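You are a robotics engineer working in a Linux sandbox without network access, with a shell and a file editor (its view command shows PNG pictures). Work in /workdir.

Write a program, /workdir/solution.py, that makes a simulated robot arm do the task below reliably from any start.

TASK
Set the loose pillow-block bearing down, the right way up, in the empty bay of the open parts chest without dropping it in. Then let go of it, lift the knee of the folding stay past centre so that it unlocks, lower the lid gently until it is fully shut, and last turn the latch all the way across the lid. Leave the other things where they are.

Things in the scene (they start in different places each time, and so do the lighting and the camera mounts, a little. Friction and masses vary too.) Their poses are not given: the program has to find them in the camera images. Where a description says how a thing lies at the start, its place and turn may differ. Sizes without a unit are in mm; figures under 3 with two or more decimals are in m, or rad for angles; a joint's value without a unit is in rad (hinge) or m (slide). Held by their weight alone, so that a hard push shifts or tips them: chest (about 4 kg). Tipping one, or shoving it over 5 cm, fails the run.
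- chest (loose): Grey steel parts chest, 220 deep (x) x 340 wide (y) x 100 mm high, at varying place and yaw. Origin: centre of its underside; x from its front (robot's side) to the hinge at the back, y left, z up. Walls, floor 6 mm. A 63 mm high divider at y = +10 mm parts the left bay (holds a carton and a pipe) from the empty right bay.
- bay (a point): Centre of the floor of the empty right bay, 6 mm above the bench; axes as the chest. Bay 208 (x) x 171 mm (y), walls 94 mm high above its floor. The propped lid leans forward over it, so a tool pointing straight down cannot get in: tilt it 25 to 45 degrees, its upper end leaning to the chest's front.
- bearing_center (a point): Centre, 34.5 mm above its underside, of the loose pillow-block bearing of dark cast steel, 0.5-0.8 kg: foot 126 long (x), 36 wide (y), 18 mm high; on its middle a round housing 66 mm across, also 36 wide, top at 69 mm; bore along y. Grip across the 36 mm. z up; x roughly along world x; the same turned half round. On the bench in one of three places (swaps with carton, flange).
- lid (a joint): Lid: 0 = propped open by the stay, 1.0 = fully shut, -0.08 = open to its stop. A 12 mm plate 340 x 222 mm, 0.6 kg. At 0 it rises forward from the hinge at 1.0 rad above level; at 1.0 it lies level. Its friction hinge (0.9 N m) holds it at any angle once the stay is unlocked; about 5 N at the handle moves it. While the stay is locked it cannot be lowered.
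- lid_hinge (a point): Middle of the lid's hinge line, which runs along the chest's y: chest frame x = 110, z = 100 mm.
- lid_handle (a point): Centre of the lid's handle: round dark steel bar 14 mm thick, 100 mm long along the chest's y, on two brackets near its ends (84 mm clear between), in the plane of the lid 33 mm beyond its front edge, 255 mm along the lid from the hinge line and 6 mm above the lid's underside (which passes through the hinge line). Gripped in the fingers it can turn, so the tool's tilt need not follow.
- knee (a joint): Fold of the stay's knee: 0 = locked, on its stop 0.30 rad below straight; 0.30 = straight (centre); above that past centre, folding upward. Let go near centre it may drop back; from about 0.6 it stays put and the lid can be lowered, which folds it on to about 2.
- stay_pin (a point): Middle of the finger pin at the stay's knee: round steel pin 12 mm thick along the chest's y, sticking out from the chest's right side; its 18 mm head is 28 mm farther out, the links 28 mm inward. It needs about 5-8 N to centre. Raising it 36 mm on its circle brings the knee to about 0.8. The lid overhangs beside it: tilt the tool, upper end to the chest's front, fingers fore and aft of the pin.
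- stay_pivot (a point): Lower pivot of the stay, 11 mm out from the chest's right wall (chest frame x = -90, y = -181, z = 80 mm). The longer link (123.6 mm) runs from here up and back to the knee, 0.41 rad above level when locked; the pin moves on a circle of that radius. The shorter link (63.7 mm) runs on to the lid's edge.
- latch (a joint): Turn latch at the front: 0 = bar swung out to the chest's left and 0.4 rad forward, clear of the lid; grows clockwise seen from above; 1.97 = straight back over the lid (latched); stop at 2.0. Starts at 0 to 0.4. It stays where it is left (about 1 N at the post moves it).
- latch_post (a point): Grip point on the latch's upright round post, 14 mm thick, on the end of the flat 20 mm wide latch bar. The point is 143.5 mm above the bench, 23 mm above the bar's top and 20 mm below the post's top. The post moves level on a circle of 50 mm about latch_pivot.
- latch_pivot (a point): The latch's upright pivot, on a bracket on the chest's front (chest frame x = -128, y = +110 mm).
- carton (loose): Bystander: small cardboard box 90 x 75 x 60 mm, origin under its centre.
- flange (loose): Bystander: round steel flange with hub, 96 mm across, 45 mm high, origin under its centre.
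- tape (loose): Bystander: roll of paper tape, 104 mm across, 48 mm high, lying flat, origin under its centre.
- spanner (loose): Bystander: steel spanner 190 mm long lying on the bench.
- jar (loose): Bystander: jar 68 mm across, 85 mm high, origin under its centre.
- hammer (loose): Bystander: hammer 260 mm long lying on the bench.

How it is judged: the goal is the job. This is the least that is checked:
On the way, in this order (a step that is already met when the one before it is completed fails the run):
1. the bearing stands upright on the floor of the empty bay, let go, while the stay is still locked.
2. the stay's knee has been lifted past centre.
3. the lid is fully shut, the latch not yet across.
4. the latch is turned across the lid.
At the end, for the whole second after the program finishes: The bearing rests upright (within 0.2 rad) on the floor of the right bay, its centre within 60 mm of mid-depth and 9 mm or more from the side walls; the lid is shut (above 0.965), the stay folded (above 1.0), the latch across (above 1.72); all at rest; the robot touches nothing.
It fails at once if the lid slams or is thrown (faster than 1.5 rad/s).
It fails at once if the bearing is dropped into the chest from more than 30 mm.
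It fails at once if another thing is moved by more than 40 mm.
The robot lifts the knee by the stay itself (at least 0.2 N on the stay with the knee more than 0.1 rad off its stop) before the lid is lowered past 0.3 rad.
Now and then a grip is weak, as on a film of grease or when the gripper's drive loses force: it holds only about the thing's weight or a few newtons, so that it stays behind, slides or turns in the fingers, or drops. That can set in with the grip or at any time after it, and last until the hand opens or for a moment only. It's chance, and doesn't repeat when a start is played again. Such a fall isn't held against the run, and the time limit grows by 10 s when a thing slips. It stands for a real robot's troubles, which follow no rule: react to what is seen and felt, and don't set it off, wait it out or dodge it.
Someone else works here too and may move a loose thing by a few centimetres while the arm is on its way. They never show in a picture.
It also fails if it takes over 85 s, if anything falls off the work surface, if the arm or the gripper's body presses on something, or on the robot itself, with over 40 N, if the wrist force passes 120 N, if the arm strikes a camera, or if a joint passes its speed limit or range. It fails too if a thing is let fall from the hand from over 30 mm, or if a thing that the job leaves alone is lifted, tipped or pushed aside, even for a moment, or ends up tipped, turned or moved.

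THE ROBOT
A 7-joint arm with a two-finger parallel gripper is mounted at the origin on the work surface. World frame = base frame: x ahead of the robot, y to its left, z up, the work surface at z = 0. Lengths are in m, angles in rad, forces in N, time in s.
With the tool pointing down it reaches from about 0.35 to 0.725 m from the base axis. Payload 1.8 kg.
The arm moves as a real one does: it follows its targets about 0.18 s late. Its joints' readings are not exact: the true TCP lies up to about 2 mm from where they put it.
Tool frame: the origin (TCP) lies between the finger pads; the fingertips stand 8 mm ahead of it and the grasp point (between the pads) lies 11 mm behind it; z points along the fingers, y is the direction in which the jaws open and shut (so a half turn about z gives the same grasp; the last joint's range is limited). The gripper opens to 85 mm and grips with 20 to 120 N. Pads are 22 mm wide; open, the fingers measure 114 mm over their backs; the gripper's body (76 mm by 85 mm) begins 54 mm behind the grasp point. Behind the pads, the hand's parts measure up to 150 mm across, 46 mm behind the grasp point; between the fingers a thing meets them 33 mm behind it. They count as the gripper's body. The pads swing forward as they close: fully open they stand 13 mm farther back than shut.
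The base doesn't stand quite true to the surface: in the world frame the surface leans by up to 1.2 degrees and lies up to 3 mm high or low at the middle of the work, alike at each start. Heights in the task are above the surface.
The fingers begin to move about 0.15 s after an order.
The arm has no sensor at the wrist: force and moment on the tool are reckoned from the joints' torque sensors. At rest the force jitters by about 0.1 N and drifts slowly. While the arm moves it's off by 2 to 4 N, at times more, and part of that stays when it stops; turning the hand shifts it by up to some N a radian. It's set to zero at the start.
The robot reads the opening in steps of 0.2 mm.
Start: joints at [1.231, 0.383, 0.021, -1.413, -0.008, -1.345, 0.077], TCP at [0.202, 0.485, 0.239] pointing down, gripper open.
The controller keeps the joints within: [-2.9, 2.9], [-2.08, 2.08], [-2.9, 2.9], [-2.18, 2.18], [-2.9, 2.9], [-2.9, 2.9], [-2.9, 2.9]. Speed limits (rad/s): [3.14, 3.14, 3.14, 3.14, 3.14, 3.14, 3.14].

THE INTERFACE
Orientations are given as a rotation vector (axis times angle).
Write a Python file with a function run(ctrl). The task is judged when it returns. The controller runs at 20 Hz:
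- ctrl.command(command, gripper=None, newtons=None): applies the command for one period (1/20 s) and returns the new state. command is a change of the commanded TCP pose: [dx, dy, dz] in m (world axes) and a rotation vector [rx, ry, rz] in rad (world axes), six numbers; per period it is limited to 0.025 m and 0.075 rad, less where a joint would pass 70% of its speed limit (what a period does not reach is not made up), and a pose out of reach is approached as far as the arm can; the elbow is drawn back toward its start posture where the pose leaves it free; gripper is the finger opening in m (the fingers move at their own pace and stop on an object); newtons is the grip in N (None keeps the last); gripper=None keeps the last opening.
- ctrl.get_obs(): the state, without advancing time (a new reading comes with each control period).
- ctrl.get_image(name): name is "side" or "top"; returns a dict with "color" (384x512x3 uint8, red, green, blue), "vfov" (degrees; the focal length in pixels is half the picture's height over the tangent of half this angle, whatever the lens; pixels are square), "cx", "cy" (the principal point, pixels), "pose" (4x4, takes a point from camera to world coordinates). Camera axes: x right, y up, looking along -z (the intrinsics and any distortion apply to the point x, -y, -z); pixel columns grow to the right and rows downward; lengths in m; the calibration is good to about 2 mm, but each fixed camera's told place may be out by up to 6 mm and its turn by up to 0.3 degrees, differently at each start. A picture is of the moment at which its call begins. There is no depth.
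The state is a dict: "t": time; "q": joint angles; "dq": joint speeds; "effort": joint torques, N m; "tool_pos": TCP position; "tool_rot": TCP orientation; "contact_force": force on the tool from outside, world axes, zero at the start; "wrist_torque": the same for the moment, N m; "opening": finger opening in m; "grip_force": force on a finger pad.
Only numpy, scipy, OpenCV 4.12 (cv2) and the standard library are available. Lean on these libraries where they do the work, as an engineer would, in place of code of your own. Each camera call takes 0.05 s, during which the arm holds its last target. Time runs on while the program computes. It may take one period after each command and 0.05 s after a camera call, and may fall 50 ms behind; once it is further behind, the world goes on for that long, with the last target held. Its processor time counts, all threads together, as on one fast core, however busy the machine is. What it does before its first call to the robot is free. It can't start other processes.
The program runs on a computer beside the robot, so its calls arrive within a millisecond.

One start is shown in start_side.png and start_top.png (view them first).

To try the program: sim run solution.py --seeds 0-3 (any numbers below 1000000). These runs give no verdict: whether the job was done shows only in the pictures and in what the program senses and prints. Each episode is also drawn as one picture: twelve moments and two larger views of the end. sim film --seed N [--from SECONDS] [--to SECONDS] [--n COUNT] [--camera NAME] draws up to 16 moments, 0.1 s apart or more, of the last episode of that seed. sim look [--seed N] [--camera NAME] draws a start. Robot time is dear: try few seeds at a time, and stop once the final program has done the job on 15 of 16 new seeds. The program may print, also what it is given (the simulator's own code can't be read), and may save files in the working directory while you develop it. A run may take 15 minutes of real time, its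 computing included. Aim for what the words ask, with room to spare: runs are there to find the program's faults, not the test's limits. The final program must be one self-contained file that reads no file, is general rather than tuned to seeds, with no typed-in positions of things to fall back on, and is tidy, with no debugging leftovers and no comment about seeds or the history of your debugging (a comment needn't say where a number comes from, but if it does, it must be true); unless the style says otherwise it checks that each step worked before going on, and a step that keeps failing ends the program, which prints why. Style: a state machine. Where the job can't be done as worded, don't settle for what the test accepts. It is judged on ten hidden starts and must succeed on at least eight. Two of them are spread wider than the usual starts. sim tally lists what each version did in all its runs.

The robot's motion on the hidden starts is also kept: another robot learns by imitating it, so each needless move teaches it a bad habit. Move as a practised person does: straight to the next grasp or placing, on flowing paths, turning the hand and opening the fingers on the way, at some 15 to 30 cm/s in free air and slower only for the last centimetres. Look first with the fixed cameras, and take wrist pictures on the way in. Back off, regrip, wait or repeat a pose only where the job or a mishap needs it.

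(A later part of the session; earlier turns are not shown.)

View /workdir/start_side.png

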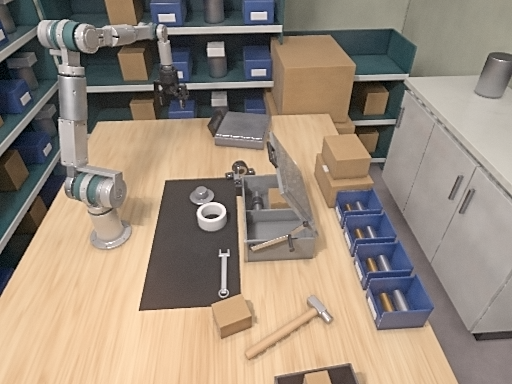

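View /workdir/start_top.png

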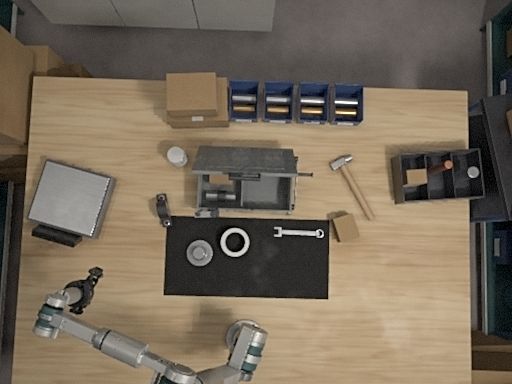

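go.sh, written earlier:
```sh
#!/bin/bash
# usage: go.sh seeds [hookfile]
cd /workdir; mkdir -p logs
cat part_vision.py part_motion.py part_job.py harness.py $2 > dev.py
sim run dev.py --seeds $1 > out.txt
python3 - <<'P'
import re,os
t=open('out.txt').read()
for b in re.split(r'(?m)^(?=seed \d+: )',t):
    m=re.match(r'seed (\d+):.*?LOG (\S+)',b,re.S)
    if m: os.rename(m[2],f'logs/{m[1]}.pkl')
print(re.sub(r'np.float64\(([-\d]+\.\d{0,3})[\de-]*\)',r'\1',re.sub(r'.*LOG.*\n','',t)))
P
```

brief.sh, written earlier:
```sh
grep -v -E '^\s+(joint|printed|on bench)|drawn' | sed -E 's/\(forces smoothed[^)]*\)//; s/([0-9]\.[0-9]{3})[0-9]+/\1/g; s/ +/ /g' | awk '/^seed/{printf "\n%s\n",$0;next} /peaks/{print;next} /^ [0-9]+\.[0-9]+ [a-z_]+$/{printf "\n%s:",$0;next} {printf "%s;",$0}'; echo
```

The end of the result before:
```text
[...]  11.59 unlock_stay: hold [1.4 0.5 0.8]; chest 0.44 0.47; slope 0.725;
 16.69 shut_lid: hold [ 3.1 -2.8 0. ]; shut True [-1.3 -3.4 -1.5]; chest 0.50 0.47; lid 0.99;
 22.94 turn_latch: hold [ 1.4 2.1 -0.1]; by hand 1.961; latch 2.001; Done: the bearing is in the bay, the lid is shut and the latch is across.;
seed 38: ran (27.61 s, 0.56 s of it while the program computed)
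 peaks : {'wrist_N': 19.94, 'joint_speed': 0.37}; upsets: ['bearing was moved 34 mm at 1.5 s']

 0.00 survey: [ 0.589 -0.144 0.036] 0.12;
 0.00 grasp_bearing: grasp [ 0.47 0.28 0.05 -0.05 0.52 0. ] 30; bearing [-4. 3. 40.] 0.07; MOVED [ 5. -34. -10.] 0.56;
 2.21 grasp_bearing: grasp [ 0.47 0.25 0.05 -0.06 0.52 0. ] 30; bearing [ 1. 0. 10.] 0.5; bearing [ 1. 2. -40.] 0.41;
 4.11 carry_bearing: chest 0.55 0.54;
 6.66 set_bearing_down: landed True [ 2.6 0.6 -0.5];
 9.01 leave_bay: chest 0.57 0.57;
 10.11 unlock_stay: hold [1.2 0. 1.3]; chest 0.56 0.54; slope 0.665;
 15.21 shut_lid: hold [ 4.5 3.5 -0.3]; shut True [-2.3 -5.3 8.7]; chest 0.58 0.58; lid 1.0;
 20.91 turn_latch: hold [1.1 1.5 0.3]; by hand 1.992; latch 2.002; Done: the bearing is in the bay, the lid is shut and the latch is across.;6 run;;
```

```bash
cd /workdir; wc -l part_*.py; cat part_job.py
```

```bash
cd /workdir; cat part_motion.py; cat harness.py go.sh brief.sh show.py
```

```bash
cd /workdir; cat part_vision.py
```

```text
  428 part_job.py
  222 part_motion.py
  475 part_vision.py
 1125 total


# ---------------------------------------------------------------- the job

BEARING_WIDTH, PIN_WIDTH, BAR_WIDTH = 0.036, 0.012, 0.014
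BEARING_GAP, BAR_GAP = 0.058, 0.036     # finger openings on the way in
SLOT_GAP = 0.026                        # what fits between the handle and the lid's edge
GRIP_HEIGHT = 0.052                     # on the bearing's housing, straight above its centre of mass
LIFT = 0.08                             # straight up, before the bearing is carried off
BAY_Y, PIN_Y = -0.074, -0.211           # where across the chest the bearing is set down and the pin is held
BAY_TILT = np.radians(20)               # the least that takes the wrist past the propped lid
LATCH_ACROSS = 1.97
CHEST_SEEN, BEARING_SEEN = 0.36, 0.27   # scores that count as a match
UNLOCKED, SHUT, LATCHED = 0.615, 0.975, 1.80    # the long link's slope, the lid, the latch
MAX_MISHAPS = 4                         # in any one state
TIME_LIMIT = 85.0


class Job:
    """The state machine. Each state does one step, checks it, and returns the next state."""

    def __init__(self, ctrl):
        self.ctrl = ctrl
        self.arm = Arm(ctrl)
        self.start = self.arm.end
        self.corrections = {"top": np.zeros(6), "side": np.zeros(6)}
        self.chest = self.bearing = None
        self.slope, self.lid, self.latch = LINK_LOCKED, 0.0, 0.0
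        self.tilt = self.fore_aft = self.post_spin = 0.0
        self.seated = False
        self.mishaps = Counter()

    def run(self):
        bearing_states = self.grasp_bearing, self.carry_bearing, self.set_bearing_down, self.leave_bay
        recovery = {self.survey: self.survey, self.recover_bearing: self.recover_bearing,
                    **dict.fromkeys(bearing_states, self.recover_bearing)}
        state = self.survey
        while state:
            print('%.2f' % self.arm.obs['t'], state.__name__)  # DEV
            if self.arm.clock > TIME_LIMIT:
                print(f"Giving up: out of time before {state.__name__}.")
                return
            try:
                state = state()
            except Mishap as mishap:
                print(f"{state.__name__}: {mishap}")
                self.arm.stop()
                self.mishaps[state] += 1
                if self.mishaps[state] >= MAX_MISHAPS:
                    print(f"Giving up: {state.__name__} failed {MAX_MISHAPS} times.")
                    return
                state = recovery.get(state, self.reassess)
        print("Done: the bearing is in the bay, the lid is shut and the latch is across.")

    # ---- poses and routes

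    def at_chest(self, point, tilt, spin=0.0):
        return np.r_[put(point, self.chest)[0], self.chest[2], tilt, spin]

    def in_chest(self, pose):
        return local(pose[:3], self.chest)

    def solid(self):
        return put_solid(chest_solid(self.lid) + stay_solid(self.slope) + latch_solid(self.latch), self.chest)

    def plan_grasp(self):
        """The grasp on the bearing, tilted for the bay and leaned away if the chest is close, and that tilt."""
        boxes, options = self.solid(), []
        steepest = tilted_into_reach(self.bay_pose(np.radians(38)))[4]
        away = -np.sign(self.in_chest(np.r_[self.bearing[:2], 0])[1])
        for lean in np.radians([0, 6, 12]):
            for tilt in np.minimum(np.radians([30, 24, 38]), max(steepest, BAY_TILT)):
                square = np.r_[self.bearing[:2], GRIP_HEIGHT, self.bearing[2], tilt, 0]
                square = tilted_into_reach(square, MIN_REACH - 0.012)
                pose = leaned(square, away * lean) if lean and square[4] > 0.2 else square
                way = [(backed(pose, d), BEARING_GAP) for d in (0, 0.025, 0.05, 0.075)]
                way += [(raised(pose, d), BEARING_WIDTH) for d in (0.03, 0.06, LIFT)]
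                room = min(gap(points_of(hand_solid(*step)[:-1]), boxes) for step in way)
                if room > 0.006:
                    return pose, square[4]
                options.append((room, pose, square[4]))
        return max(options, key=lambda option: option[0])[1:]

    def bay_pose(self, tilt):
        return self.at_chest((0, BAY_Y, FLOOR + GRIP_HEIGHT), tilt)

    def pin_pose(self):
        """The upper end leans to the front and a little outward, away from the lid; the pads lie along the pin."""
        outward = 0.25
        pose = self.at_chest(knee_at(self.slope, PIN_Y), np.radians(38)) + [0, 0, 0, outward, 0, 0]
        pose = tilted_into_reach(pose)
        pose[5] = self.fore_aft - np.arctan(np.cos(pose[4]) * np.tan(outward))
        return pose

    def lid_corner_pose(self):
        """In front of the propped lid's right corner, where the side camera sees the stay."""
        return self.at_chest((-0.10, -0.195, 0.285), np.radians(20), self.fore_aft)

    def handle_pose(self, lid):
        """The bar rolls 9 mm along the pads on the way down, so it starts near the fingertips."""
        pose = self.at_chest(handle_at(lid), np.radians(18) * max(1 - lid, 0), self.fore_aft)
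        return backed(tilted_into_reach(pose), 0.004 - 0.009 * lid)

    def post_pose(self, latch):
        """The hand turns with the latch, so that the post does not roll out of the fingers."""
        return self.at_chest(on_latch(0.050, 0, 0.150, latch), 0.0, self.post_spin - latch)

    def choose_post_spin(self):
        """Turn the hand no more than is needed to leave the last joint room for the latch's sweep."""
        excess = self.arm.obs["q"][6] + LATCH_ACROSS - self.latch - (JOINT_RANGE[6] - 0.3)
        self.post_spin = self.arm.pose[5] + max(excess, 0) + self.latch

    def about(self, pivot, axis):
        """A function for the directions in which the hand cannot move a part that turns about a chest axis."""
        def directions():
            radial = (self.in_chest(self.arm.pose) - pivot) * (1 - EYE[axis])
            return put([radial / np.linalg.norm(radial), EYE[axis]], self.chest, 0)
        return directions

    def cross_to(self, goal, height):
        """Queue a way over the bench, along the chest's front where that lies between."""
        arm = self.arm
        here, there = self.in_chest(arm.end)[1], self.in_chest(goal)[1]
        if min(here, there) < 0.2 and max(here, there) > -0.2 and abs(here - there) > 0.08:
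            # A nearly upright hand keeps the wrist away from the base, where the joints would race.
            for y, degrees in zip(np.clip([here, there], -0.2, 0.2), (5, 16)):
                arm.move(self.at_chest((-0.125, y, height), np.radians(degrees)), FAST, keep_reach=True)
        arm.move(goal, FAST, keep_reach=True)

    def take_hold(self, pose, width, newtons, what):
        """Come in along the fingers and grip; returns how far the thing is from where it was expected."""
        arm = self.arm
        arm.move(backed(pose, 0.055), FAST)
        arm.move(backed(pose, 0.015), BRISK)
        arm.move(pose, SLOW)
        arm.arrive()
        arm.grip(width, newtons, what)
        print('  hold', ((arm.position - pose[:3]) @ arm.turn * 1000).round(1))  # DEV
        return np.r_[arm.position - pose[:3], 0, 0, 0]

    # ---- looking

    def look(self, *cameras):
        """Pictures, taken without stopping the arm, and the hand's solid, which hides part of them."""
        views = []
        for name in cameras or self.corrections:
            hand = hand_solid(self.arm.pose, self.arm.opening)
            views.append(View(name, self.ctrl.get_image(name), self.corrections[name]))
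            if self.arm.busy:
                self.arm.tick()
        return views, hand

    def track_chest(self, views, hand):
        """Find the chest anew if someone has moved it."""
        spans = 0.048, 0.048, 0.12
        _, best = find_chest(views, self.chest, spans, self.lid, hand)
        print('  chest %.2f %.2f' % (best, chest_score(views, self.chest, self.lid, hand)(self.chest[None])[0]))  # DEV
        if best > max(CHEST_SEEN, chest_score(views, self.chest, self.lid, hand)(self.chest[None])[0] + 0.12):
            views, hand = self.look()
            self.chest, _ = find_chest(views, self.chest, spans, self.lid, hand)
            print('  CHEST MOVED', self.chest)  # DEV

    def bearing_moved(self):
        """Whether someone has moved the bearing; if so, it is found anew."""
        views, hand = self.look("top")
        place, score = fit_bearing(views, self.bearing, 0.0, self.solid() + hand)
        print('  bearing', ((place - self.bearing) * 1000).round(), round(score, 2))  # DEV
        if score > BEARING_SEEN and np.linalg.norm((place - self.bearing)[:2]) < 0.004:
            return False
        side, hand = self.look("side")
        place, score = find_bearing(views + side, self.bearing[:2], (0.11, 0.08), 0.0, self.solid() + hand, 3)
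        print('  MOVED', ((place - self.bearing) * 1000).round(), round(score, 2))  # DEV
        if score < BEARING_SEEN:
            raise Mishap("the bearing is no longer in sight")
        if np.linalg.norm((place - self.bearing)[:2]) < 0.004:
            return False
        self.bearing = place
        return True

    def bearing_in_bay(self, views, hand):
        """Whether either camera shows the bearing upright in the bay; the lid or the stay may hide it from one."""
        for view in reversed(views):
            place, score = find_bearing([view], self.bay_pose(0)[:2], (0.1, 0.085), FLOOR, self.solid() + hand)
            x, y, _ = self.in_chest(np.r_[place[:2], 0])
            print('  in bay %.3f %.3f %.2f' % (x, y, score))  # DEV
            if score > BEARING_SEEN and abs(x) < 0.06 and -0.155 < y < 0:
                return True
        return False

    def bearing_on_bench(self, views, hand):
        place, score = find_bearing(views, (0.5, 0), (0.28, 0.66), 0.0, self.solid() + hand)
        print('  on bench', place.round(3), round(score, 2))  # DEV
        x, y, _ = self.in_chest(np.r_[place[:2], 0])
        return place if score > BEARING_SEEN and (abs(x) > 0.11 or abs(y) > 0.17) else None

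    def read_slope(self, views, hand):
        return read_joint(views, stay_outline, np.arange(LINK_LOCKED, 0.78, 0.015), self.chest, hand)

    def read_lid(self, views, hand):
        angles = np.arange(min(self.lid + 0.2, 1.0), max(self.lid - 0.25, -0.08), -0.01)
        return read_joint(views, raised_lid_outline, angles, self.chest, hand)

    def read_latch(self, views, hand):
        angles = np.arange(max(self.latch - 0.5, 0.0), min(self.latch + 0.5, 2.02), 0.03)
        return read_joint(views, latch_outline, angles, self.chest, hand)

    # ---- states

    def survey(self):
        views, hand = self.look()
        place, score = find_chest(views[:1], (0.58, 0, 0), (0.144, 0.264, 0.48))
        if score < CHEST_SEEN:
            raise Mishap("the chest is not in sight")
        self.chest, self.corrections = calibrate(views, place)
        self.latch = self.read_latch(views, hand)
        self.bearing = self.bearing_on_bench(views, hand)
        print('  ', self.chest.round(3), self.latch)  # DEV
        if self.bearing is None:
            raise Mishap("the bearing is not in sight")
        return self.grasp_bearing

    def grasp_bearing(self):
        arm = self.arm
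        arm.fingers(BEARING_GAP)
        grasp, self.tilt = self.plan_grasp()
        print('  grasp', grasp.round(2), round(np.degrees(self.tilt)))  # DEV
        self.cross_to(backed(grasp, 0.085), 0.205)
        arm.move(backed(grasp, 0.02), BRISK)
        arm.move(grasp, SLOW)
        for distance in (0.17, 0.085):
            arm.run_to(grasp, distance)
            if self.bearing_moved():
                arm.stop()
                return self.grasp_bearing
        arm.arrive()
        arm.grip(BEARING_WIDTH, 80, "the bearing")
        return self.carry_bearing

    def carry_bearing(self):
        arm = self.arm
        arm.free()
        if arm.end[2] < 0.09:
            arm.move(raised(arm.end, LIFT), BRISK)
        y = self.in_chest(arm.end)[1]
        if y > 0:       # over the latch post
            route = [(-0.09, min(y, 0.22), 0.238), (-0.085, min(y, 0.06), 0.238)]
        else:           # over the stay, in front of its pin
            route = [(-0.085, max(y, -0.27), 0.2), (-0.07, max(y, -0.16), 0.2)]
        for point in route + [(-0.03, BAY_Y, 0.18)]:
            arm.move(self.at_chest(point, max(self.tilt, BAY_TILT)), FAST, keep_reach=True)
        arm.run(lambda: len(arm.plan) < 6, arm.holding(BEARING_WIDTH, "the bearing"))
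        self.track_chest(*self.look("side"))
        return self.set_bearing_down

    def set_bearing_down(self):
        arm, held = self.arm, self.arm.holding(BEARING_WIDTH, "the bearing")
        goal = self.bay_pose(arm.end[4])
        arm.move(self.at_chest((-0.025, BAY_Y, 0.165), goal[4]), FAST, keep_reach=True)
        arm.move(raised(goal, 0.035), BRISK)
        arm.move(raised(goal, 0.008), SLOW)
        arm.move(raised(goal, -0.012), CREEP)
        arm.run_to(goal, 0.065, held)
        arm.tare()
        arm.comply(lambda: [])
        landed = arm.run(lambda: arm.force[2] > 7, held)
        print('  landed', landed, ((arm.position - goal[:3]) * 1000).round(1))  # DEV
        arm.halt()
        early = arm.position[2] - goal[2]
        if not landed or early > 0.05:
            raise Mishap("the bearing did not meet the floor of the bay")
        self.seated = abs(early) < 0.005        # only a level foot meets the floor at this height
        arm.release(BEARING_GAP)
        return self.leave_bay

    def leave_bay(self):
        arm = self.arm
        self.fore_aft = np.pi / 2 if arm.obs["q"][6] > 0.6 else -np.pi / 2      # suits the last joint's range
        above = self.at_chest((-0.075, BAY_Y - 0.015, 0.175), arm.end[4], 0.3 * self.fore_aft)
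        if arm.end[2] < 0.11:
            arm.move(backed(arm.end, 0.06), BRISK)
        arm.move(above, FAST, keep_reach=True)
        arm.move(np.r_[put((-0.055, -0.215, 0.19), self.chest)[0], self.pin_pose()[3:]], FAST, keep_reach=True)
        arm.run_to(above, 0.04)
        arm.fingers(BAR_GAP)
        if not self.seated and not self.bearing_in_bay(*self.look()):
            raise Mishap("the bearing is not seen upright in the bay")
        self.track_chest(*self.look("side"))
        return self.unlock_stay

    def unlock_stay(self):
        arm = self.arm
        arm.fingers(BAR_GAP)
        if self.in_chest(arm.end)[1] > -0.15:
            arm.move(self.lid_corner_pose(), FAST)
        self.take_hold(self.pin_pose(), PIN_WIDTH, 50, "the stay's pin")
        arm.comply(self.about(STAY_PIVOT, 1))
        offset = arm.end - self.at_chest(knee_at(self.slope), 0)
        slopes = np.arange(LINK_LIFTED, self.slope, -0.02)[::-1]
        arm.follow(self.at_chest(knee_at(slope), 0) + offset for slope in slopes)
        arm.run(check=arm.holding(PIN_WIDTH, "the stay's pin"))
        arm.release(0.030)
        self.lid = lid_for(LINK_LIFTED - 0.02)
        arm.move(backed(arm.end, 0.04), BRISK)
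        arm.move(self.lid_corner_pose(), FAST)
        arm.move(backed(self.handle_pose(self.lid), 0.065), FAST)
        arm.run_to(self.lid_corner_pose(), 0.03)
        views, hand = self.look("side")
        self.track_chest(views, hand)
        self.slope = self.read_slope(views, hand)
        print('  slope', self.slope)  # DEV
        if self.slope < UNLOCKED:
            raise Mishap("the stay's knee is not far enough past centre")
        self.lid = lid_for(self.slope)
        return self.shut_lid

    def shut_lid(self):
        arm, held = self.arm, self.arm.holding(BAR_WIDTH, "the handle")
        arm.fingers(BAR_GAP if self.lid < 0.3 else SLOT_GAP + 0.002)
        offset = self.take_hold(self.handle_pose(self.lid), BAR_WIDTH, 25, "the handle")

        def follow_lid():
            held()
            x, _, z = self.in_chest(arm.pose) - HINGE
            self.lid = min(1.02 - np.arctan2(z, -x), 1.0)

        arm.comply(self.about(HINGE, 1), 28)
        angles = np.r_[0:0.88:0.024, 0.88:0.96:0.012, 0.96:1.14:0.004]
        arm.follow(self.handle_pose(lid) + offset for lid in angles[angles > self.lid])
        arm.run(lambda: self.lid > 0.9, follow_lid)
        arm.tare()
        arm.comply(self.about(HINGE, 1))
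        shut = arm.run(lambda: arm.force[2] > 9, follow_lid)
        print('  shut', shut, ((arm.position - self.handle_pose(1.0)[:3]) * 1000).round(1))  # DEV
        arm.halt()
        arm.release(SLOT_GAP)
        self.choose_post_spin()
        arm.move(raised(arm.end, 0.05), BRISK)
        arm.move(raised(self.post_pose(self.latch), 0.06), FAST)
        arm.run(lambda: arm.position[2] > 0.145)
        views, hand = self.look("side")
        self.track_chest(views, hand)
        self.lid = self.read_lid(views, hand)
        print('  lid', self.lid)  # DEV
        if self.lid < SHUT:
            raise Mishap("the lid is not shut")
        return self.turn_latch

    def turn_latch(self):
        arm, held = self.arm, self.arm.holding(BAR_WIDTH, "the latch post")
        arm.fingers(BAR_GAP)
        offset = self.take_hold(self.post_pose(self.latch), BAR_WIDTH, 20, "the latch post")

        def follow_latch():
            held()
            x, y, _ = self.in_chest(arm.pose - offset) - LATCH_PIVOT
            self.latch = latch_heading(0) - np.arctan2(y, x)

        arm.comply(self.about(LATCH_PIVOT, 2))
        angles = np.arange(LATCH_ACROSS, self.latch, -0.05)[::-1]
        arm.follow(self.post_pose(latch) + offset for latch in angles)
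        arm.run(check=follow_latch)
        arm.release(0.030)
        arm.move(raised(arm.end, 0.07), BRISK)
        arm.run()
        print('  by hand', self.latch)  # DEV
        self.latch = self.read_latch(*self.look("side"))
        print('  latch', self.latch)  # DEV
        if self.latch < LATCHED:
            raise Mishap("the latch is not across")
        return None

    def recover_bearing(self):
        """After a mishap with the bearing: try again with it in the hand, or find out where it stands."""
        arm = self.arm
        if arm.order[0] == 0 and abs(arm.opening - BEARING_WIDTH) < 0.005 and arm.position[2] > 0.09:
            arm.free(60)
            arm.move(raised(backed(arm.end, 0.02), 0.02), BRISK, keep_reach=True)
            arm.run()
            self.track_chest(*self.look())
            return self.carry_bearing
        arm.release(BEARING_GAP)
        if arm.end[2] < 0.15:
            arm.move(backed(arm.end, 0.16 - arm.end[2]), BRISK, keep_reach=True)
        for stand_clear in (False, True):
            if stand_clear:
                self.cross_to(self.start, 0.24)
            arm.run()
            views, hand = self.look()
            self.track_chest(views, hand)
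            place = self.bearing_on_bench(views, hand)
            if place is not None:
                self.bearing = place
                return self.grasp_bearing
            if self.bearing_in_bay(views, hand):
                self.seated = True
                if abs(self.in_chest(arm.end)[1]) > 0.2:
                    self.cross_to(self.at_chest((-0.11, BAY_Y, 0.2), BAY_TILT), 0.22)
                return self.leave_bay
        raise Mishap("the bearing does not stand upright on the bench or in the bay")

    def reassess(self):
        """After a mishap at the stay, lid or latch: let go, back off, and go on from what the pictures show."""
        arm = self.arm
        arm.release(SLOT_GAP + 0.002)
        parts = self.pin_pose(), self.handle_pose(self.lid), self.post_pose(self.latch)
        nearest = min(parts, key=lambda part: np.linalg.norm(arm.end[:3] - part[:3]))
        distance = np.linalg.norm(arm.end[:3] - nearest[:3])
        if distance < 0.06:
            arm.move(backed(arm.end, 0.07 - distance / 2), BRISK, keep_reach=True)
        if self.in_chest(arm.end)[1] < -0.15:
            arm.move(self.lid_corner_pose(), FAST)
        arm.run()
        views, hand = self.look()
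        self.track_chest(views, hand)
        self.lid = self.read_lid(views[1:], hand)
        if self.lid < 0.15:
            self.slope = self.read_slope(views[1:], hand)
            if self.slope < UNLOCKED:
                return self.unlock_stay
        if self.lid < SHUT:
            return self.shut_lid
        self.latch = self.read_latch(views[1:], hand)
        self.choose_post_spin()
        return self.turn_latch if self.latch < LATCHED else None


def run(ctrl):
    Job(ctrl).run()
```

```text


# ---------------------------------------------------------------- motion

PERIOD = 0.05
FAST, BRISK, SLOW, CREEP = 0.25, 0.15, 0.07, 0.025      # m/s
TURN_RATE = 1.1                                         # rad/s
JOINT_RANGE = np.array([2.9, 2.08, 2.9, 2.18, 2.9, 2.9, 2.9])
START_TCP = np.array([0.202, 0.485, 0.239])             # the controller's first target, pointing down
TCP_AHEAD = 0.011                                       # of the grasp point
SHOULDER = np.array([0, 0, 0.2136])                     # these two are fitted to the robot's readings
WRIST_BEHIND = 0.290                                    # of the grasp point
MIN_REACH = 0.40                                        # shoulder to wrist, just short of the elbow's limit


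class Mishap(Exception):
    """A step did not work."""


def reach(pose):
    return np.linalg.norm(backed(pose, WRIST_BEHIND)[:3] - SHOULDER)


def lifted_into_reach(pose):
    x, y, z = backed(pose, WRIST_BEHIND)[:3] - SHOULDER
    return raised(pose, max(0.0, np.sqrt(max(0.0, MIN_REACH ** 2 - x * x - y * y)) - max(z, 0.0)))


def tilted_into_reach(pose, least=MIN_REACH):
    pose = pose.copy()
    while reach(pose) < least and pose[4] > -0.3:
        pose[4] -= 0.005
    return pose


class Arm:
    """Streams a queue of hand poses to the robot, smoothed so that successive moves blend."""

    BLEND = np.hanning(10)[1:-1] / np.hanning(10).sum()

    def __init__(self, ctrl):
        self.ctrl = ctrl
        self.forces = deque(maxlen=5)
        self.read(ctrl.get_obs())
        self.end = np.r_[self.position, 0, 0, np.arctan2(self.turn[1, 0], self.turn[0, 0])]
        turn = BENCH_TURN.T @ hand_turn(self.end)
        self.sent = to_bench(START_TCP) - TCP_AHEAD * turn[:, 2], turn
        self.plan = deque()
        self.recent = deque([self.end] * len(self.BLEND), len(self.BLEND))
        self.aimed = deque([self.end] * 7, 7)
        self.trim = np.zeros(6)
        self.clock = self.catch_up_until = self.obs["t"]
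        self.order = None, None
        self.bias = np.zeros(3)
        self.free()

    def read(self, obs):
        self.obs = obs
        self.opening = obs["opening"]
        self.forces.append(obs["contact_force"])
        self.turn = BENCH_TURN.T @ cv2.Rodrigues(np.array(obs["tool_rot"]))[0]
        self.position = to_bench(obs["tool_pos"]) - TCP_AHEAD * self.turn[:, 2]

    @property
    def pose(self):
        """Where the hand is now; the angles are those aimed at one lag ago."""
        return np.r_[self.position, self.aimed[3][3:]]

    @property
    def force(self):
        return self.obs["contact_force"] - self.bias

    def tare(self):
        self.bias = np.mean(self.forces, axis=0)

    def fingers(self, opening, newtons=None):
        self.order = opening, newtons

    def free(self, limit=25.0):
        """Track the path exactly, and take a force above the limit for a collision."""
        self.limit, self.yielding = limit, None

    def comply(self, directions, limit=40.0):
        """Give way to forces along the directions(), as the mechanism in the fingers demands."""
        self.limit, self.yielding = limit, directions

    def move(self, goal, speed, keep_reach=False):
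        """Queue a straight move."""
        start = self.end
        change = goal - start
        angle = Rotation.from_matrix(hand_turn(goal) @ hand_turn(start).T).magnitude()
        steps = int(np.ceil(max(np.linalg.norm(change[:3]) / speed, angle / TURN_RATE) / PERIOD))
        poses = (start + change * k / steps for k in range(1, steps + 1))
        self.follow(map(lifted_into_reach, poses) if keep_reach else poses)

    def follow(self, poses):
        """Queue one pose for each period."""
        for pose in poses:
            self.plan.append(pose)
            self.end = pose

    def stop(self, pose=None):
        """Drop the queue, and stay at the pose last aimed at or at the one given."""
        self.end = self.aimed[-1] if pose is None else pose
        self.plan.clear()
        self.recent.extend([self.end] * len(self.recent))

    def halt(self):
        """Stay where the hand is, which takes the load off whatever it has run into."""
        self.stop(self.pose)

    @property
    def busy(self):
        return bool(self.plan) or np.abs(self.aimed[-4] - self.end).max() > 0.001

    def tick(self):
        """Advance one period."""
        missed = min(round((self.ctrl.get_obs()["t"] - self.clock) / PERIOD), len(self.aimed))
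        self.aimed.extend([self.aimed[-1]] * missed)
        self.recent.append(self.plan.popleft() if self.plan else self.end)
        aim = self.BLEND @ np.array(self.recent)
        self.aimed.append(aim)
        self.send(aim[:3] + self.trim[:3], cv2.Rodrigues(self.trim[3:])[0] @ hand_turn(aim))
        if np.linalg.norm(self.force) > self.limit:
            self.halt()
            raise Mishap(f"the hand met a force of {np.linalg.norm(self.force):.0f} N")
        if self.yielding:
            self.give_way()
        else:
            self.correct_drift()

    def send(self, position, turn):
        old_position, old_turn = self.sent
        spin = cv2.Rodrigues(turn @ old_turn.T)[0].ravel()
        spin *= min(1.0, 0.074 / (np.linalg.norm(spin) + 1e-9))
        shift = position - old_position
        shift *= min(1.0, 0.024 / (np.linalg.norm(shift) + 1e-9))
        turn = cv2.Rodrigues(spin)[0] @ old_turn
        self.sent = old_position + shift, turn
        shift += TCP_AHEAD * (turn - old_turn)[:, 2]
        self.read(self.ctrl.command(np.r_[BENCH_TURN @ shift, BENCH_TURN @ spin], *self.order))
        self.clock = self.obs["t"]

    def correct_drift(self):
        """Make up for commands that the controller cut short; joint friction sorts itself out."""
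        due = np.mean(list(self.aimed)[:-1], axis=0)
        error = np.r_[due[:3] - self.position, cv2.Rodrigues(hand_turn(due) @ self.turn.T)[0].ravel()]
        strained = np.abs(self.obs["dq"]).max() > 1.6 or (np.abs(self.obs["q"]) > JOINT_RANGE - 0.02).any()
        if strained or np.linalg.norm(error[:3]) > 0.014:
            self.catch_up_until = self.clock + 1.2
        gain = 2.0 if self.clock < self.catch_up_until else 0.5
        self.trim += PERIOD * gain * np.clip(error, -0.03, 0.03)

    def give_way(self):
        for direction in self.yielding():
            load = self.force @ direction
            shift = np.r_[direction * 0.0005 * PERIOD * (load - np.clip(load, -3, 3)), 0, 0, 0]
            self.end = self.end + shift
            for poses in (self.plan, self.recent):
                for _ in range(len(poses)):
                    poses.append(poses.popleft() + shift)

    def run(self, until=lambda: False, check=lambda: None):
        """Work off the queue; True if the condition came about first."""
        while not until():
            if not self.busy:
                return False
            self.tick()
            check()
        return True

    def run_to(self, pose, within, check=lambda: None):
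        self.run(lambda: np.linalg.norm(self.position - pose[:3]) < within, check)

    def arrive(self):
        """Finish the way to a grasp, feeling for anything in the way."""
        self.run_to(self.end, 0.045)
        self.tare()
        self.free(14)
        self.run()
        for _ in range(12):
            if np.linalg.norm(self.position - self.end[:3]) < 0.005:
                break
            self.catch_up_until = self.clock + 2 * PERIOD
            self.tick()

    def grip(self, width, newtons, what):
        """Close the fingers on something of about this width, and once more if the grip feels weak."""
        for again in (False, True):
            if again:
                self.release(width + 0.012)
            self.tare()
            self.comply(lambda: [self.turn[:, 1]])
            self.fingers(0.0, newtons)
            openings = []
            while len(openings) < 6 or (openings[-3] - openings[-1] > 0.0005 and len(openings) < 30):
                self.tick()
                openings.append(self.opening)
            self.halt()
            if abs(self.opening - width) > 0.005:
                raise Mishap(f"the fingers did not close on {what}")
            if self.obs["grip_force"] > 0.5 * newtons:
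                return
        raise Mishap(f"the grip on {what} stays weak")

    def holding(self, width, what):
        """A check for run() that the thing is still between the fingers."""
        def check():
            if self.opening < width - 0.006:
                raise Mishap(f"{what} slipped out of the fingers")
        return check

    def release(self, opening):
        """Open the fingers on the spot."""
        self.fingers(opening)
        self.comply(lambda: [], np.inf)
        for _ in range(20):
            self.tick()
            if self.opening > opening - 0.005:
                break
        self.tare()
        self.free()


_run = run
def run(ctrl):
    import pickle, time, traceback
    class Spy:
        def __init__(s): s.L=[]; s.I=[]; s.job=None
        def get_obs(s): return ctrl.get_obs()
        def command(s,c,g=None,n=None):
            g,n=HOOK(s,ctrl,g,n)
            o=ctrl.command(c,g,n); a=s.job.arm
            s.L.append((o,np.array(c),g,a.aimed[-1].copy(),a.position.copy(),a.trim.copy(),a.bias.copy(),None if s.job.chest is None else s.job.chest.copy())); return o
        def get_image(s,n):
            o=ctrl.get_obs(); i=ctrl.get_image(n); s.I.append((o['t'],n,i,s.job.arm.pose,s.job.arm.opening)); return i
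    s=Spy(); s.job=Job(s)
    try: s.job.run()
    except Exception: traceback.print_exc(file=__import__('sys').stdout)
    f='/workdir/logs/l_%d.pkl'%time.time_ns()
    pickle.dump((s.L,s.I,s.job.chest,s.job.corrections),open(f,'wb')); print('LOG',f)
def HOOK(s,ctrl,g,n): return g,n
#!/bin/bash
# usage: go.sh seeds [hookfile]
cd /workdir; mkdir -p logs
cat part_vision.py part_motion.py part_job.py harness.py $2 > dev.py
sim run dev.py --seeds $1 > out.txt
python3 - <<'P'
import re,os
t=open('out.txt').read()
for b in re.split(r'(?m)^(?=seed \d+: )',t):
    m=re.match(r'seed (\d+):.*?LOG (\S+)',b,re.S)
    if m: os.rename(m[2],f'logs/{m[1]}.pkl')
print(re.sub(r'np.float64\(([-\d]+\.\d{0,3})[\de-]*\)',r'\1',re.sub(r'.*LOG.*\n','',t)))
P
grep -v -E '^\s+(joint|printed|on bench)|drawn' | sed -E 's/\(forces smoothed[^)]*\)//; s/([0-9]\.[0-9]{3})[0-9]+/\1/g; s/ +/ /g' | awk '/^seed/{printf "\n%s\n",$0;next} /peaks/{print;next} /^ [0-9]+\.[0-9]+ [a-z_]+$/{printf "\n%s:",$0;next} {printf "%s;",$0}'; echo
import pickle,sys,numpy as np
from part_vision import *
np.set_printoptions(precision=1,suppress=True,linewidth=220,formatter={'float':lambda x:'%6.1f'%x})
L,I,ch,co=pickle.load(open(f'logs/{sys.argv[1]}.pkl','rb'))
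a,b,st=float(sys.argv[2]),float(sys.argv[3]),int(sys.argv[4])
for o,c,g,aim,pos,trim,bias,chest in [l for l in L if a<=l[0]['t']<=b][::st]:
    print('%5.2f'%o['t'],local(aim[:3],ch)*1000,local(pos,ch)*1000,'tilt %4.1f'%np.degrees(aim[4]),'trim',trim[:3]*1000,'F',o['contact_force'],'op %4.1f %3.0f'%(o['opening']*1000,o['grip_force']),'q4 %.2f q7 %.2f dq %.1f'%(o['q'][3],o['q'][6],abs(o['dq']).max()),'M %.2f %.2f %.2f'%tuple(o['wrist_torque']))
```

```text
"""Stow a pillow-block bearing in a parts chest, unlock the stay, shut the lid and latch it.

All geometry is in the bench frame (the world frame levelled to the work surface), in m and rad.
A thing's place is (x, y, yaw). A hand pose is (x, y, z, yaw, tilt, spin): the grasp point, the
heading toward which the fingers lean, their lean from straight down, and the turn about their own
axis (0: jaws across the heading; pi/2: jaws fore and aft).
"""
from collections import Counter, deque

import cv2
import numpy as np
from scipy.optimize import brentq, least_squares
from scipy.spatial.transform import Rotation

cv2.setNumThreads(1)

# ---------------------------------------------------------------- geometry

# The bench in the world frame, measured by touching it with the fingertips at four places.
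BENCH_TURN = Rotation.from_rotvec([-0.0144, -0.007, 0.0]).as_matrix()
BENCH_ORIGIN = np.array([0.0, 0.0, -0.004])

HINGE = np.array([0.110, 0.0, 0.100])
STAY_PIVOT = np.array([-0.090, -0.181, 0.080])
LONG_LINK, SHORT_LINK = 0.1236, 0.0637
LINK_LOCKED, LINK_LIFTED = 0.41, 0.72       # slope of the long link
LATCH_PIVOT = np.array([-0.128, 0.110, 0.0])
FLOOR = 0.006
EYE = np.eye(3)


def rot_y(a):
    c, s = np.cos(a), np.sin(a)
    return np.array([[c, 0, s], [0, 1, 0], [-s, 0, c]])


def rot_z(a):
    c, s = np.cos(a), np.sin(a)
    return np.array([[c, -s, 0], [s, c, 0], [0, 0, 1]])


def wrap(a, period=2 * np.pi):
    return (a + period / 2) % period - period / 2


def to_bench(points):
    return (points - BENCH_ORIGIN) @ BENCH_TURN


def put(points, place, shift=1.0):
    """Points (N, 3) of a thing standing at one place (3,) or at many (M, 3); shift=0 for directions."""
    x, y, yaw = np.moveaxis(np.asarray(place)[..., None], -2, 0)
    c, s = np.cos(yaw), np.sin(yaw)
    u, v, w = np.atleast_2d(points).T
    return np.stack(np.broadcast_arrays(c * u - s * v + shift * x, s * u + c * v + shift * y, w), -1)


def local(points, place):
    return (points - [place[0], place[1], 0]) @ rot_z(place[2])


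def on_lid(along, y, above, lid):
    return HINGE + rot_y(1 - lid) @ [-along, y, above]


def handle_at(lid):
    return on_lid(0.255, 0, 0.006, lid)


def knee_at(slope, y=STAY_PIVOT[1]):
    return np.array([STAY_PIVOT[0] + LONG_LINK * np.cos(slope), y, STAY_PIVOT[2] + LONG_LINK * np.sin(slope)])


def stay_top(lid):
    return on_lid(0.0803, STAY_PIVOT[1], 0.006, lid)


def lid_for(slope):
    """The lid's angle that goes with a slope of the stay's long link, early in its fold."""
    return brentq(lambda lid: np.linalg.norm(stay_top(lid) - knee_at(slope)) - SHORT_LINK, -0.2, 0.45)


def latch_heading(latch):
    return np.pi / 2 + 0.4 - latch


def on_latch(along, across, z, latch):
    return LATCH_PIVOT + rot_z(latch_heading(latch)) @ [along, across, z]


def hand_turn(pose):
    return rot_z(pose[3]) @ rot_y(-pose[4]) @ rot_z(pose[5]) @ np.diag([1, -1, -1])


def leaned(pose, angle):
    """The pose rolled about its heading; a positive angle takes the upper end to the right."""
    turn = Rotation.from_rotvec(angle * rot_z(pose[3])[:, 0]).as_matrix() @ hand_turn(pose)
    yaw, tilt = np.arctan2(turn[1, 2], turn[0, 2]), np.arccos(-turn[2, 2])
    rest = rot_y(tilt) @ rot_z(-yaw) @ turn
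    return np.r_[pose[:3], yaw, tilt, np.arctan2(rest[1, 0], rest[0, 0])]


def backed(pose, distance):
    """The pose drawn back along the fingers."""
    return np.r_[pose[:3] - distance * hand_turn(pose)[:, 2], pose[3:]]


def raised(pose, height):
    return pose + [0, 0, height, 0, 0, 0]


# Solids are lists of boxes: (centre, half sizes, turn).

def chest_solid(lid):
    boxes = [((0, 0, 0.003), (0.110, 0.170, 0.003), EYE),
             ((0, 0.010, 0.0345), (0.104, 0.003, 0.0345), EYE),
             (on_lid(0.111, 0, 0.006, lid), (0.111, 0.170, 0.006), rot_y(1 - lid))]
    for side in (-1, 1):
        boxes += [((0, side * 0.167, 0.05), (0.110, 0.003, 0.05), EYE),
                  ((side * 0.107, 0, 0.05), (0.003, 0.170, 0.05), EYE)]
    return boxes


def stay_solid(slope):
    knee = knee_at(slope)
    boxes = [(knee_at(slope, -0.211), (0.008, 0.030, 0.008), EYE)]
    for a, b in ((STAY_PIVOT, knee), (knee, stay_top(lid_for(slope)))):
        x, _, z = b - a
        boxes.append(((a + b) / 2, (np.hypot(x, z) / 2, 0.005, 0.009), rot_y(-np.arctan2(z, x))))
    return boxes


def latch_solid(latch):
    turn = rot_z(latch_heading(latch))
    return [(on_latch(0, 0, 0.090, latch), (0.018, 0.018, 0.036), EYE),
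            (on_latch(0.030, 0, 0.1175, latch), (0.032, 0.010, 0.003), turn),
            (on_latch(0.050, 0, 0.142, latch), (0.007, 0.007, 0.0215), turn)]


def hand_solid(pose, opening):
    """Knuckles, body, fingers and, last, the wrist."""
    turn = hand_turn(pose)
    parts = [((0, 0, -0.072), (0.016, 0.068, 0.018)), ((0, 0, -0.112), (0.038, 0.038, 0.038))]
    for side in (-1, 1):
        parts += [((0, side * (opening / 2 + 0.018), -0.040), (0.015, 0.014, 0.014)),
                  ((0, side * (opening / 2 + 0.007), -0.004), (0.011, 0.007, 0.023))]
    parts.append(((0, 0, -0.235), (0.033, 0.033, 0.085)))
    return [(pose[:3] + turn @ centre, half, turn) for centre, half in parts]


def put_solid(boxes, place):
    return [(put(centre, place)[0], half, rot_z(place[2]) @ turn) for centre, half, turn in boxes]


def gap(points, boxes):
    """The least distance from the points to the boxes, negative inside."""
    centre, half, turn = (np.array(a) for a in zip(*boxes))
    beyond = np.abs((points - centre[:, None]) @ turn) - half[:, None]
    return (np.linalg.norm(np.maximum(beyond, 0), axis=2) + np.minimum(beyond.max(2), 0)).min()


def points_of(boxes):
    return np.vstack([centre + grid((0, 0, 0), half, 2 * np.array(half) / np.ceil(np.array(half) / 0.01)) @ turn.T
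                      for centre, half, turn in boxes])


def in_sight(points, eye, boxes):
    """Which of the points no box hides from the eye."""
    centre, half, turn = (np.array(a) for a in zip(*boxes))
    start = (points - centre[:, None]) @ turn
    ray = (eye - points) @ turn + 1e-12
    half = half[:, None] - 0.0005
    a, b = (-half - start) / ray, (half - start) / ray
    near, far = np.minimum(a, b).max(2), np.maximum(a, b).min(2)
    return ~((near < far) & (far > 0)).any(0)


# Outlines are pairs of arrays: points on a thing's edges, and the edges' directions there.

def polyline(corners, spacing):
    corners = np.asarray(corners, float)
    points, directions = [], []
    for a, b in zip(corners, corners[1:]):
        length = np.linalg.norm(b - a)
        n = max(1, round(length / spacing))
        points.append(a + np.outer((np.arange(n) + 0.5) / n, b - a))
        directions.append(np.tile((b - a) / length, (n, 1)))
    return np.vstack(points), np.vstack(directions)


def arc(centre, radius, degrees, u=EYE[0], v=EYE[1]):
    c, s = np.cos(np.radians(degrees))[:, None], np.sin(np.radians(degrees))[:, None]
    return centre + radius * (c * u + s * v), c * v - s * u


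def join(outlines):
    return tuple(np.vstack(part) for part in zip(*outlines))


def rectangle(half_x, half_y, z):
    return [(i * half_x, j * half_y, z) for i, j in ((-1, -1), (1, -1), (1, 1), (-1, 1), (-1, -1))]


def lid_outline(lid, spacing):
    return join(polyline([on_lid(0.111 + u, y, above, lid) for u, y, _ in rectangle(0.111, 0.170, 0)], spacing)
                for above in (0, 0.012))


def raised_lid_outline(lid):
    """The edges that tell the lid's angle: its top face's front half, and the handle."""
    top = [on_lid(along, y, 0.012, lid) for along, y in ((0.1, -0.17), (0.222, -0.17), (0.222, 0.17), (0.1, 0.17))]
    bar = [[handle_at(lid) + (side * 0.007, y, 0) for y in (-0.04, 0.04)] for side in (-1, 1)]
    return join([polyline(top[:2], 0.008), polyline(top[1:3], 0.02), polyline(top[2:], 0.008)]
                + [polyline(line, 0.01) for line in bar])


def chest_outline(lid, spacing):
    lines = [rectangle(0.110, 0.170, 0), rectangle(0.110, 0.170, 0.1), rectangle(0.104, 0.164, 0.1)]
    lines += [[(-0.104, y, 0.069), (0.104, y, 0.069)] for y in (0.007, 0.013)]
    return join([polyline(line, spacing) for line in lines] + [lid_outline(lid, spacing)])


def stay_outline(slope):
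    knee, top = knee_at(slope), stay_top(lid_for(slope))
    edges = []
    for a, b, count in ((STAY_PIVOT, knee, 14), (knee, top, 8)):
        along = (b - a) / np.linalg.norm(b - a)
        points = a + np.outer(np.linspace(0.2, 0.9, count), b - a)
        for side in (-1, 1):
            rim = side * (0.008 * np.cross(along, EYE[1]) + 0.003 * EYE[1])
            edges.append((points + rim, np.tile(along, (count, 1))))
    for side in (-1, 1):
        edges.append(polyline([knee_at(slope, y) + side * 0.006 * EYE[0] for y in (-0.190, -0.232)], 0.007))
    return join(edges)


def latch_outline(latch):
    edges = [arc(on_latch(0.050, 0, 0.1635, latch), 0.007, np.r_[50:131:16])]
    for side in (-1, 1):
        post = on_latch(0.050, 0, 0, latch) + side * 0.007 * EYE[0]
        edges += [polyline([on_latch(along, side * 0.010, 0.1205, latch) for along in (0.012, 0.060)], 0.005),
                  polyline([post + z * EYE[2] for z in (0.125, 0.161)], 0.005)]
    return join(edges)


def base_outline(camera):
    """The rim of the robot's round foot, as far as a camera sees it with the arm at its start."""
    radius, degrees = {"top": (0.0701, np.r_[10:125:6]),
                       "side": (0.0677, np.r_[-190:-145:6, -135:5:6, 15:55:6])}[camera]
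    points, directions = arc(0.006 * EYE[2], radius, degrees)
    return to_bench(points), directions @ BENCH_TURN


HOUSING = np.array([0, 0, 0.036])
WASHERS = np.array([[-0.048, 0, 0.0195], [0.048, 0, 0.0195]])
WASHER_RADII = 0.001, 0.008, 0.0145         # in the hole, on the washer, outside it
BEARING_SOLID = [((0, 0, 0.009), (0.063, 0.018, 0.009), EYE),
                 (HOUSING, (0.026, 0.018, 0.026), EYE), (HOUSING, (0.026, 0.018, 0.026), rot_y(np.pi / 4))]
BEARING_OUTLINE = join([polyline(rectangle(0.063, 0.018, z), 0.012) for z in (0, 0.018)]
                       + [arc(HOUSING + y * EYE[1], 0.033, np.r_[-20:201:20], v=EYE[2]) for y in (-0.018, 0.018)])


def bearing_rings():
    """Points inside, on and outside the bearing's bright rings: two washers and the bush's two faces."""
    rings = [(centre, WASHER_RADII, EYE[1]) for centre in WASHERS]
    rings += [(HOUSING + y * EYE[1], (0.007, 0.018, 0.029), EYE[2]) for y in (-0.019, 0.019)]
    return np.hstack([[arc(centre, r, np.r_[0:360:30], v=v)[0] for r in radii] for centre, radii, v in rings])


BEARING_RINGS = bearing_rings()

# ---------------------------------------------------------------- vision


class View:
    """One picture, as log brightness and warmth of colour, with its camera in the bench frame."""

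    LOG = np.log(np.arange(256, dtype=np.float32) + 20)
    MIX = np.float32([[1 / 3, 1 / 3, 1 / 3], [2, 0, -2]])

    def __init__(self, name, shot, correction):
        self.name = name
        self.image = cv2.transform(cv2.LUT(shot["color"], self.LOG), self.MIX)
        self.brightness = np.ascontiguousarray(self.image[..., 0])
        self.focal = len(self.image) / 2 / np.tan(np.radians(shot["vfov"]) / 2)
        self.centre = np.array([shot["cx"], shot["cy"]])
        self.told_eye = to_bench(shot["pose"][:3, 3])
        self.told_turn = BENCH_TURN.T @ shot["pose"][:3, :3] * [1, -1, -1]
        self.gradients = {}
        self.correct(correction)

    def correct(self, correction):
        self.eye = self.told_eye + correction[:3]
        self.turn = cv2.Rodrigues(correction[3:])[0] @ self.told_turn

    def project(self, points):
        seen = (points - self.eye) @ self.turn
        return seen[..., :2] / seen[..., 2:] * self.focal + self.centre

    def project_edges(self, points, directions):
        pixels = self.project(points)
        along = self.project(points + 0.002 * directions) - pixels
        return pixels, along / (np.hypot(along[..., 0], along[..., 1])[..., None] + 1e-9)

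    @staticmethod
    def sample(image, pixels):
        grid = pixels.reshape(-1, pixels.shape[-2], 2).astype(np.float32)
        values = cv2.remap(image, grid, None, cv2.INTER_LINEAR, borderMode=cv2.BORDER_REPLICATE)
        return values.reshape(pixels.shape[:-1] + image.shape[2:])

    def edge_match(self, points, directions, blur=0.5):
        """For each point, 0 to 1: how clearly the picture has an edge there that runs the same way."""
        if blur not in self.gradients:
            smooth = cv2.GaussianBlur(self.image, (0, 0), blur)
            scale = 1.2 * max(1.0, blur)
            self.gradients[blur] = cv2.merge([cv2.Sobel(smooth, -1, dx, 1 - dx, scale=scale) for dx in (1, 0)])
        pixels, along = self.project_edges(points, directions)
        bx, wx, by, wy = np.moveaxis(self.sample(self.gradients[blur], pixels), -1, 0)
        u, v = np.moveaxis(along.astype(np.float32), -1, 0)
        across = np.sqrt((bx * v - by * u) ** 2 + (wx * v - wy * u) ** 2)
        astray = np.sqrt((bx * u + by * v) ** 2 + (wx * u + wy * v) ** 2)
        strength = np.maximum(across - 1.5 * astray, 0)
        return strength / (strength + 0.6)

    def ring_match(self, inside, on, outside):
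        """For each triple of points, up to 1: how far the middle one outshines the others."""
        inside, on, outside = (self.sample(self.brightness, self.project(p)) for p in (inside, on, outside))
        return np.tanh((on - np.maximum(inside, outside)) / 0.4)

    def nearest_edges(self, points, directions, reach):
        """The picture's edges within about `reach` pixels of the points: pixels, and normals scaled by clarity."""
        pixels, along = self.project_edges(points, directions)
        normal = along[:, ::-1] * [1, -1]
        offsets = np.arange(-6, 6.01, 0.25)
        line = pixels[:, None] + offsets[:, None] * normal[:, None]
        profile = sum(self.sample(self.image, line + k * along[:, None]) for k in (-1, 0, 1)) / 3
        slope, offsets = np.linalg.norm(profile[:, 4:] - profile[:, :-4], axis=2), offsets[2:-2]
        peaks = np.pad((slope[:, 1:-1] >= slope[:, 2:]) & (slope[:, 1:-1] > slope[:, :-2]), ((0, 0), (1, 1)))
        k = (peaks * np.sqrt(slope) * np.exp(-0.5 * (offsets / reach) ** 2)).argmax(1)
        clarity = np.minimum(slope[np.arange(len(k)), k] / 0.1, 1) * (k > 0)
        return pixels + offsets[k, None] * normal, normal * clarity[:, None]


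def grid(centre, spans, steps):
    axes = [c + np.arange(-span, span + step / 2, step) for c, span, step in zip(centre, spans, steps)]
    return np.stack(np.meshgrid(*axes, indexing="ij"), -1).reshape(-1, len(axes))


def best_of(score, candidates):
    values = np.concatenate([score(candidates[i:i + 500]) for i in range(0, len(candidates), 500)])
    return candidates[values.argmax()], values.max()


def climb(score, place, steps):
    """Pattern search for the nearest summit of a score."""
    for scale in (1, 1, 0.5, 0.25):
        place, value = best_of(score, grid(place, scale * np.array(steps), scale * np.array(steps)))
    return place, value


def chest_score(views, near, lid, blockers=(), spacing=0.025, blur=0.5):
    """A function that rates places of the chest, from the edges that would show at about `near`."""
    points, directions = chest_outline(lid, spacing)
    boxes = put_solid(chest_solid(lid), near) + list(blockers)
    shown = [in_sight(put(points, near), view.eye, boxes) for view in views]

    def score(places):
        return np.hstack([view.edge_match(put(points[k], places), put(directions[k], places, 0), blur)
                          for view, k in zip(views, shown) if k.any()]).mean(1)
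    return score


def find_chest(views, centre, spans, lid=0.0, blockers=()):
    coarse = chest_score(views, centre, lid, blockers, spacing=0.05, blur=1.5)
    place, _ = best_of(coarse, grid(centre, spans, (0.012, 0.012, 0.06)))
    return climb(chest_score(views, place, lid, blockers), place, (0.003, 0.003, 0.02))


def calibrate(views, place):
    """Fit the chest's place and the cameras' mounting errors to the edges of chest and robot foot."""
    points, directions = chest_outline(0.0, 0.015)
    shown = [in_sight(put(points, place), view.eye, put_solid(chest_solid(0.0), place)) for view in views]
    bases = [base_outline(view.name) for view in views]
    mounting_error = np.tile(np.repeat([0.0035, 0.002], 3), len(views))

    def outlines(x):
        for view, k, base, correction in zip(views, shown, bases, x[3:].reshape(-1, 6)):
            view.correct(correction)
            yield view, join([(put(points[k], x[:3]), put(directions[k], x[:3], 0)), base])

    def residuals(x, edges, reach):
        misses = np.concatenate([((view.project(outline[0]) - pixels) * normals).sum(1)
                                 for (view, outline), (pixels, normals) in zip(outlines(x), edges)])
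        return np.r_[misses / (1 + (2.5 * misses / reach) ** 2) ** 0.25, x[3:] / mounting_error]

    x = np.r_[place, np.zeros(mounting_error.size)]
    for reach in (4, 3, 2, 1.5, 1, 1):
        if reach == 1.5:       # the cameras agree by now, so a search can undo a lock on a neighbouring edge
            score = chest_score(views, x[:3], 0.0, spacing=0.015)
            x[:3], _ = best_of(score, grid(x[:3], (0.006, 0.006, 0.03), (0.002, 0.002, 0.01)))
        edges = [view.nearest_edges(*outline, reach) for view, outline in outlines(x)]
        x = least_squares(residuals, x, x_scale=0.005, max_nfev=5, args=(edges, reach)).x
    return x[:3], {view.name: correction for (view, _), correction in zip(outlines(x), x[3:].reshape(-1, 6))}


def read_joint(views, outline_at, values, chest, blockers):
    """The value at which a part of the chest best fits the pictures."""
    points, directions = (np.array(part) for part in zip(*map(outline_at, values)))
    shape = points.shape
    points, directions = put(points.reshape(-1, 3), chest), put(directions.reshape(-1, 3), chest, 0)
    total = count = 0
    for view in views:
        shown = in_sight(points, view.eye, blockers).reshape(shape[:2])
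        total += (view.edge_match(points.reshape(shape), directions.reshape(shape)) * shown).sum(1)
        count += shown.sum(1)
    scores = total / np.maximum(count, 0.4 * shape[1])
    print('    joint %.2f score %.2f' % (values[scores.argmax()], scores.max()))  # DEV
    return values[scores.argmax()]


def bearing_score(views, near, floor, blockers):
    """A function that rates places of the bearing, upright at the height `floor`."""
    up = floor * EYE[2]
    points, directions, rings = BEARING_OUTLINE[0] + up, BEARING_OUTLINE[1], BEARING_RINGS + up
    boxes = put_solid([(centre + up, half, turn) for centre, half, turn in BEARING_SOLID], near) + blockers
    shown = [(in_sight(put(points, near), view.eye, boxes), in_sight(put(rings[1], near), view.eye, boxes))
             for view in views]

    def score(places):
        total, count = np.zeros(len(places)), 0
        for view, (on_edge, on_ring) in zip(views, shown):
            if on_edge.any():
                total += 0.5 * view.edge_match(put(points[on_edge], places),
                                               put(directions[on_edge], places, 0)).sum(1)
            if on_ring.any():
                total += view.ring_match(*(put(ring[on_ring], places) for ring in rings)).sum(1)
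            count += 0.5 * on_edge.sum() + on_ring.sum()
        return total / max(count, 25)
    return score


def fit_bearing(views, near, floor, blockers):
    return climb(bearing_score(views, near, floor, blockers), near, (0.002, 0.002, 0.04))


def washer_spots(view, centre, spans, floor, count, step=0.0025):
    """The points of a level patch round which a washer's bright ring shows most clearly."""
    spots = grid(centre, spans, (step, step))
    spots = spots.reshape(len(np.unique(spots[:, 0])), -1, 2)
    heights = np.full(spots.shape[:2], floor + WASHERS[0, 2])
    patch = view.sample(view.brightness, view.project(np.dstack([spots, heights])))

    def around(radius, angle):
        shift = np.float32([[1, 0, radius / step * np.cos(angle)], [0, 1, radius / step * np.sin(angle)]])
        return cv2.warpAffine(patch, shift, patch.shape[::-1], borderMode=cv2.BORDER_REPLICATE)

    rings = 0
    for angle in np.radians(np.r_[0:360:45]):
        inside, on, outside = (around(radius, angle) for radius in WASHER_RADII)
        rings += np.tanh((on - np.maximum(inside, outside)) / 0.4)
    peaks = np.where(rings >= cv2.dilate(rings, np.ones((7, 7))), rings, -np.inf)
    return spots.reshape(-1, 2)[np.argsort(-peaks, None)[:count]]


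def find_bearing(views, centre, spans, floor, blockers, count=4):
    """The likeliest place of the upright bearing, starting from either washer, and its score."""
    yaws = np.arange(-np.pi, np.pi, 0.06)
    offsets = WASHERS[1, 0] * np.c_[np.cos(yaws), np.sin(yaws)]
    found = []
    for view in views:
        for spot in washer_spots(view, centre, spans, floor, count):
            score = bearing_score(views, np.r_[spot, 0], floor, [])
            place, _ = best_of(score, np.c_[spot - offsets, wrap(yaws, np.pi)])
            found.append(fit_bearing(views, place, floor, blockers))
    return max(found, key=lambda candidate: candidate[1])
```

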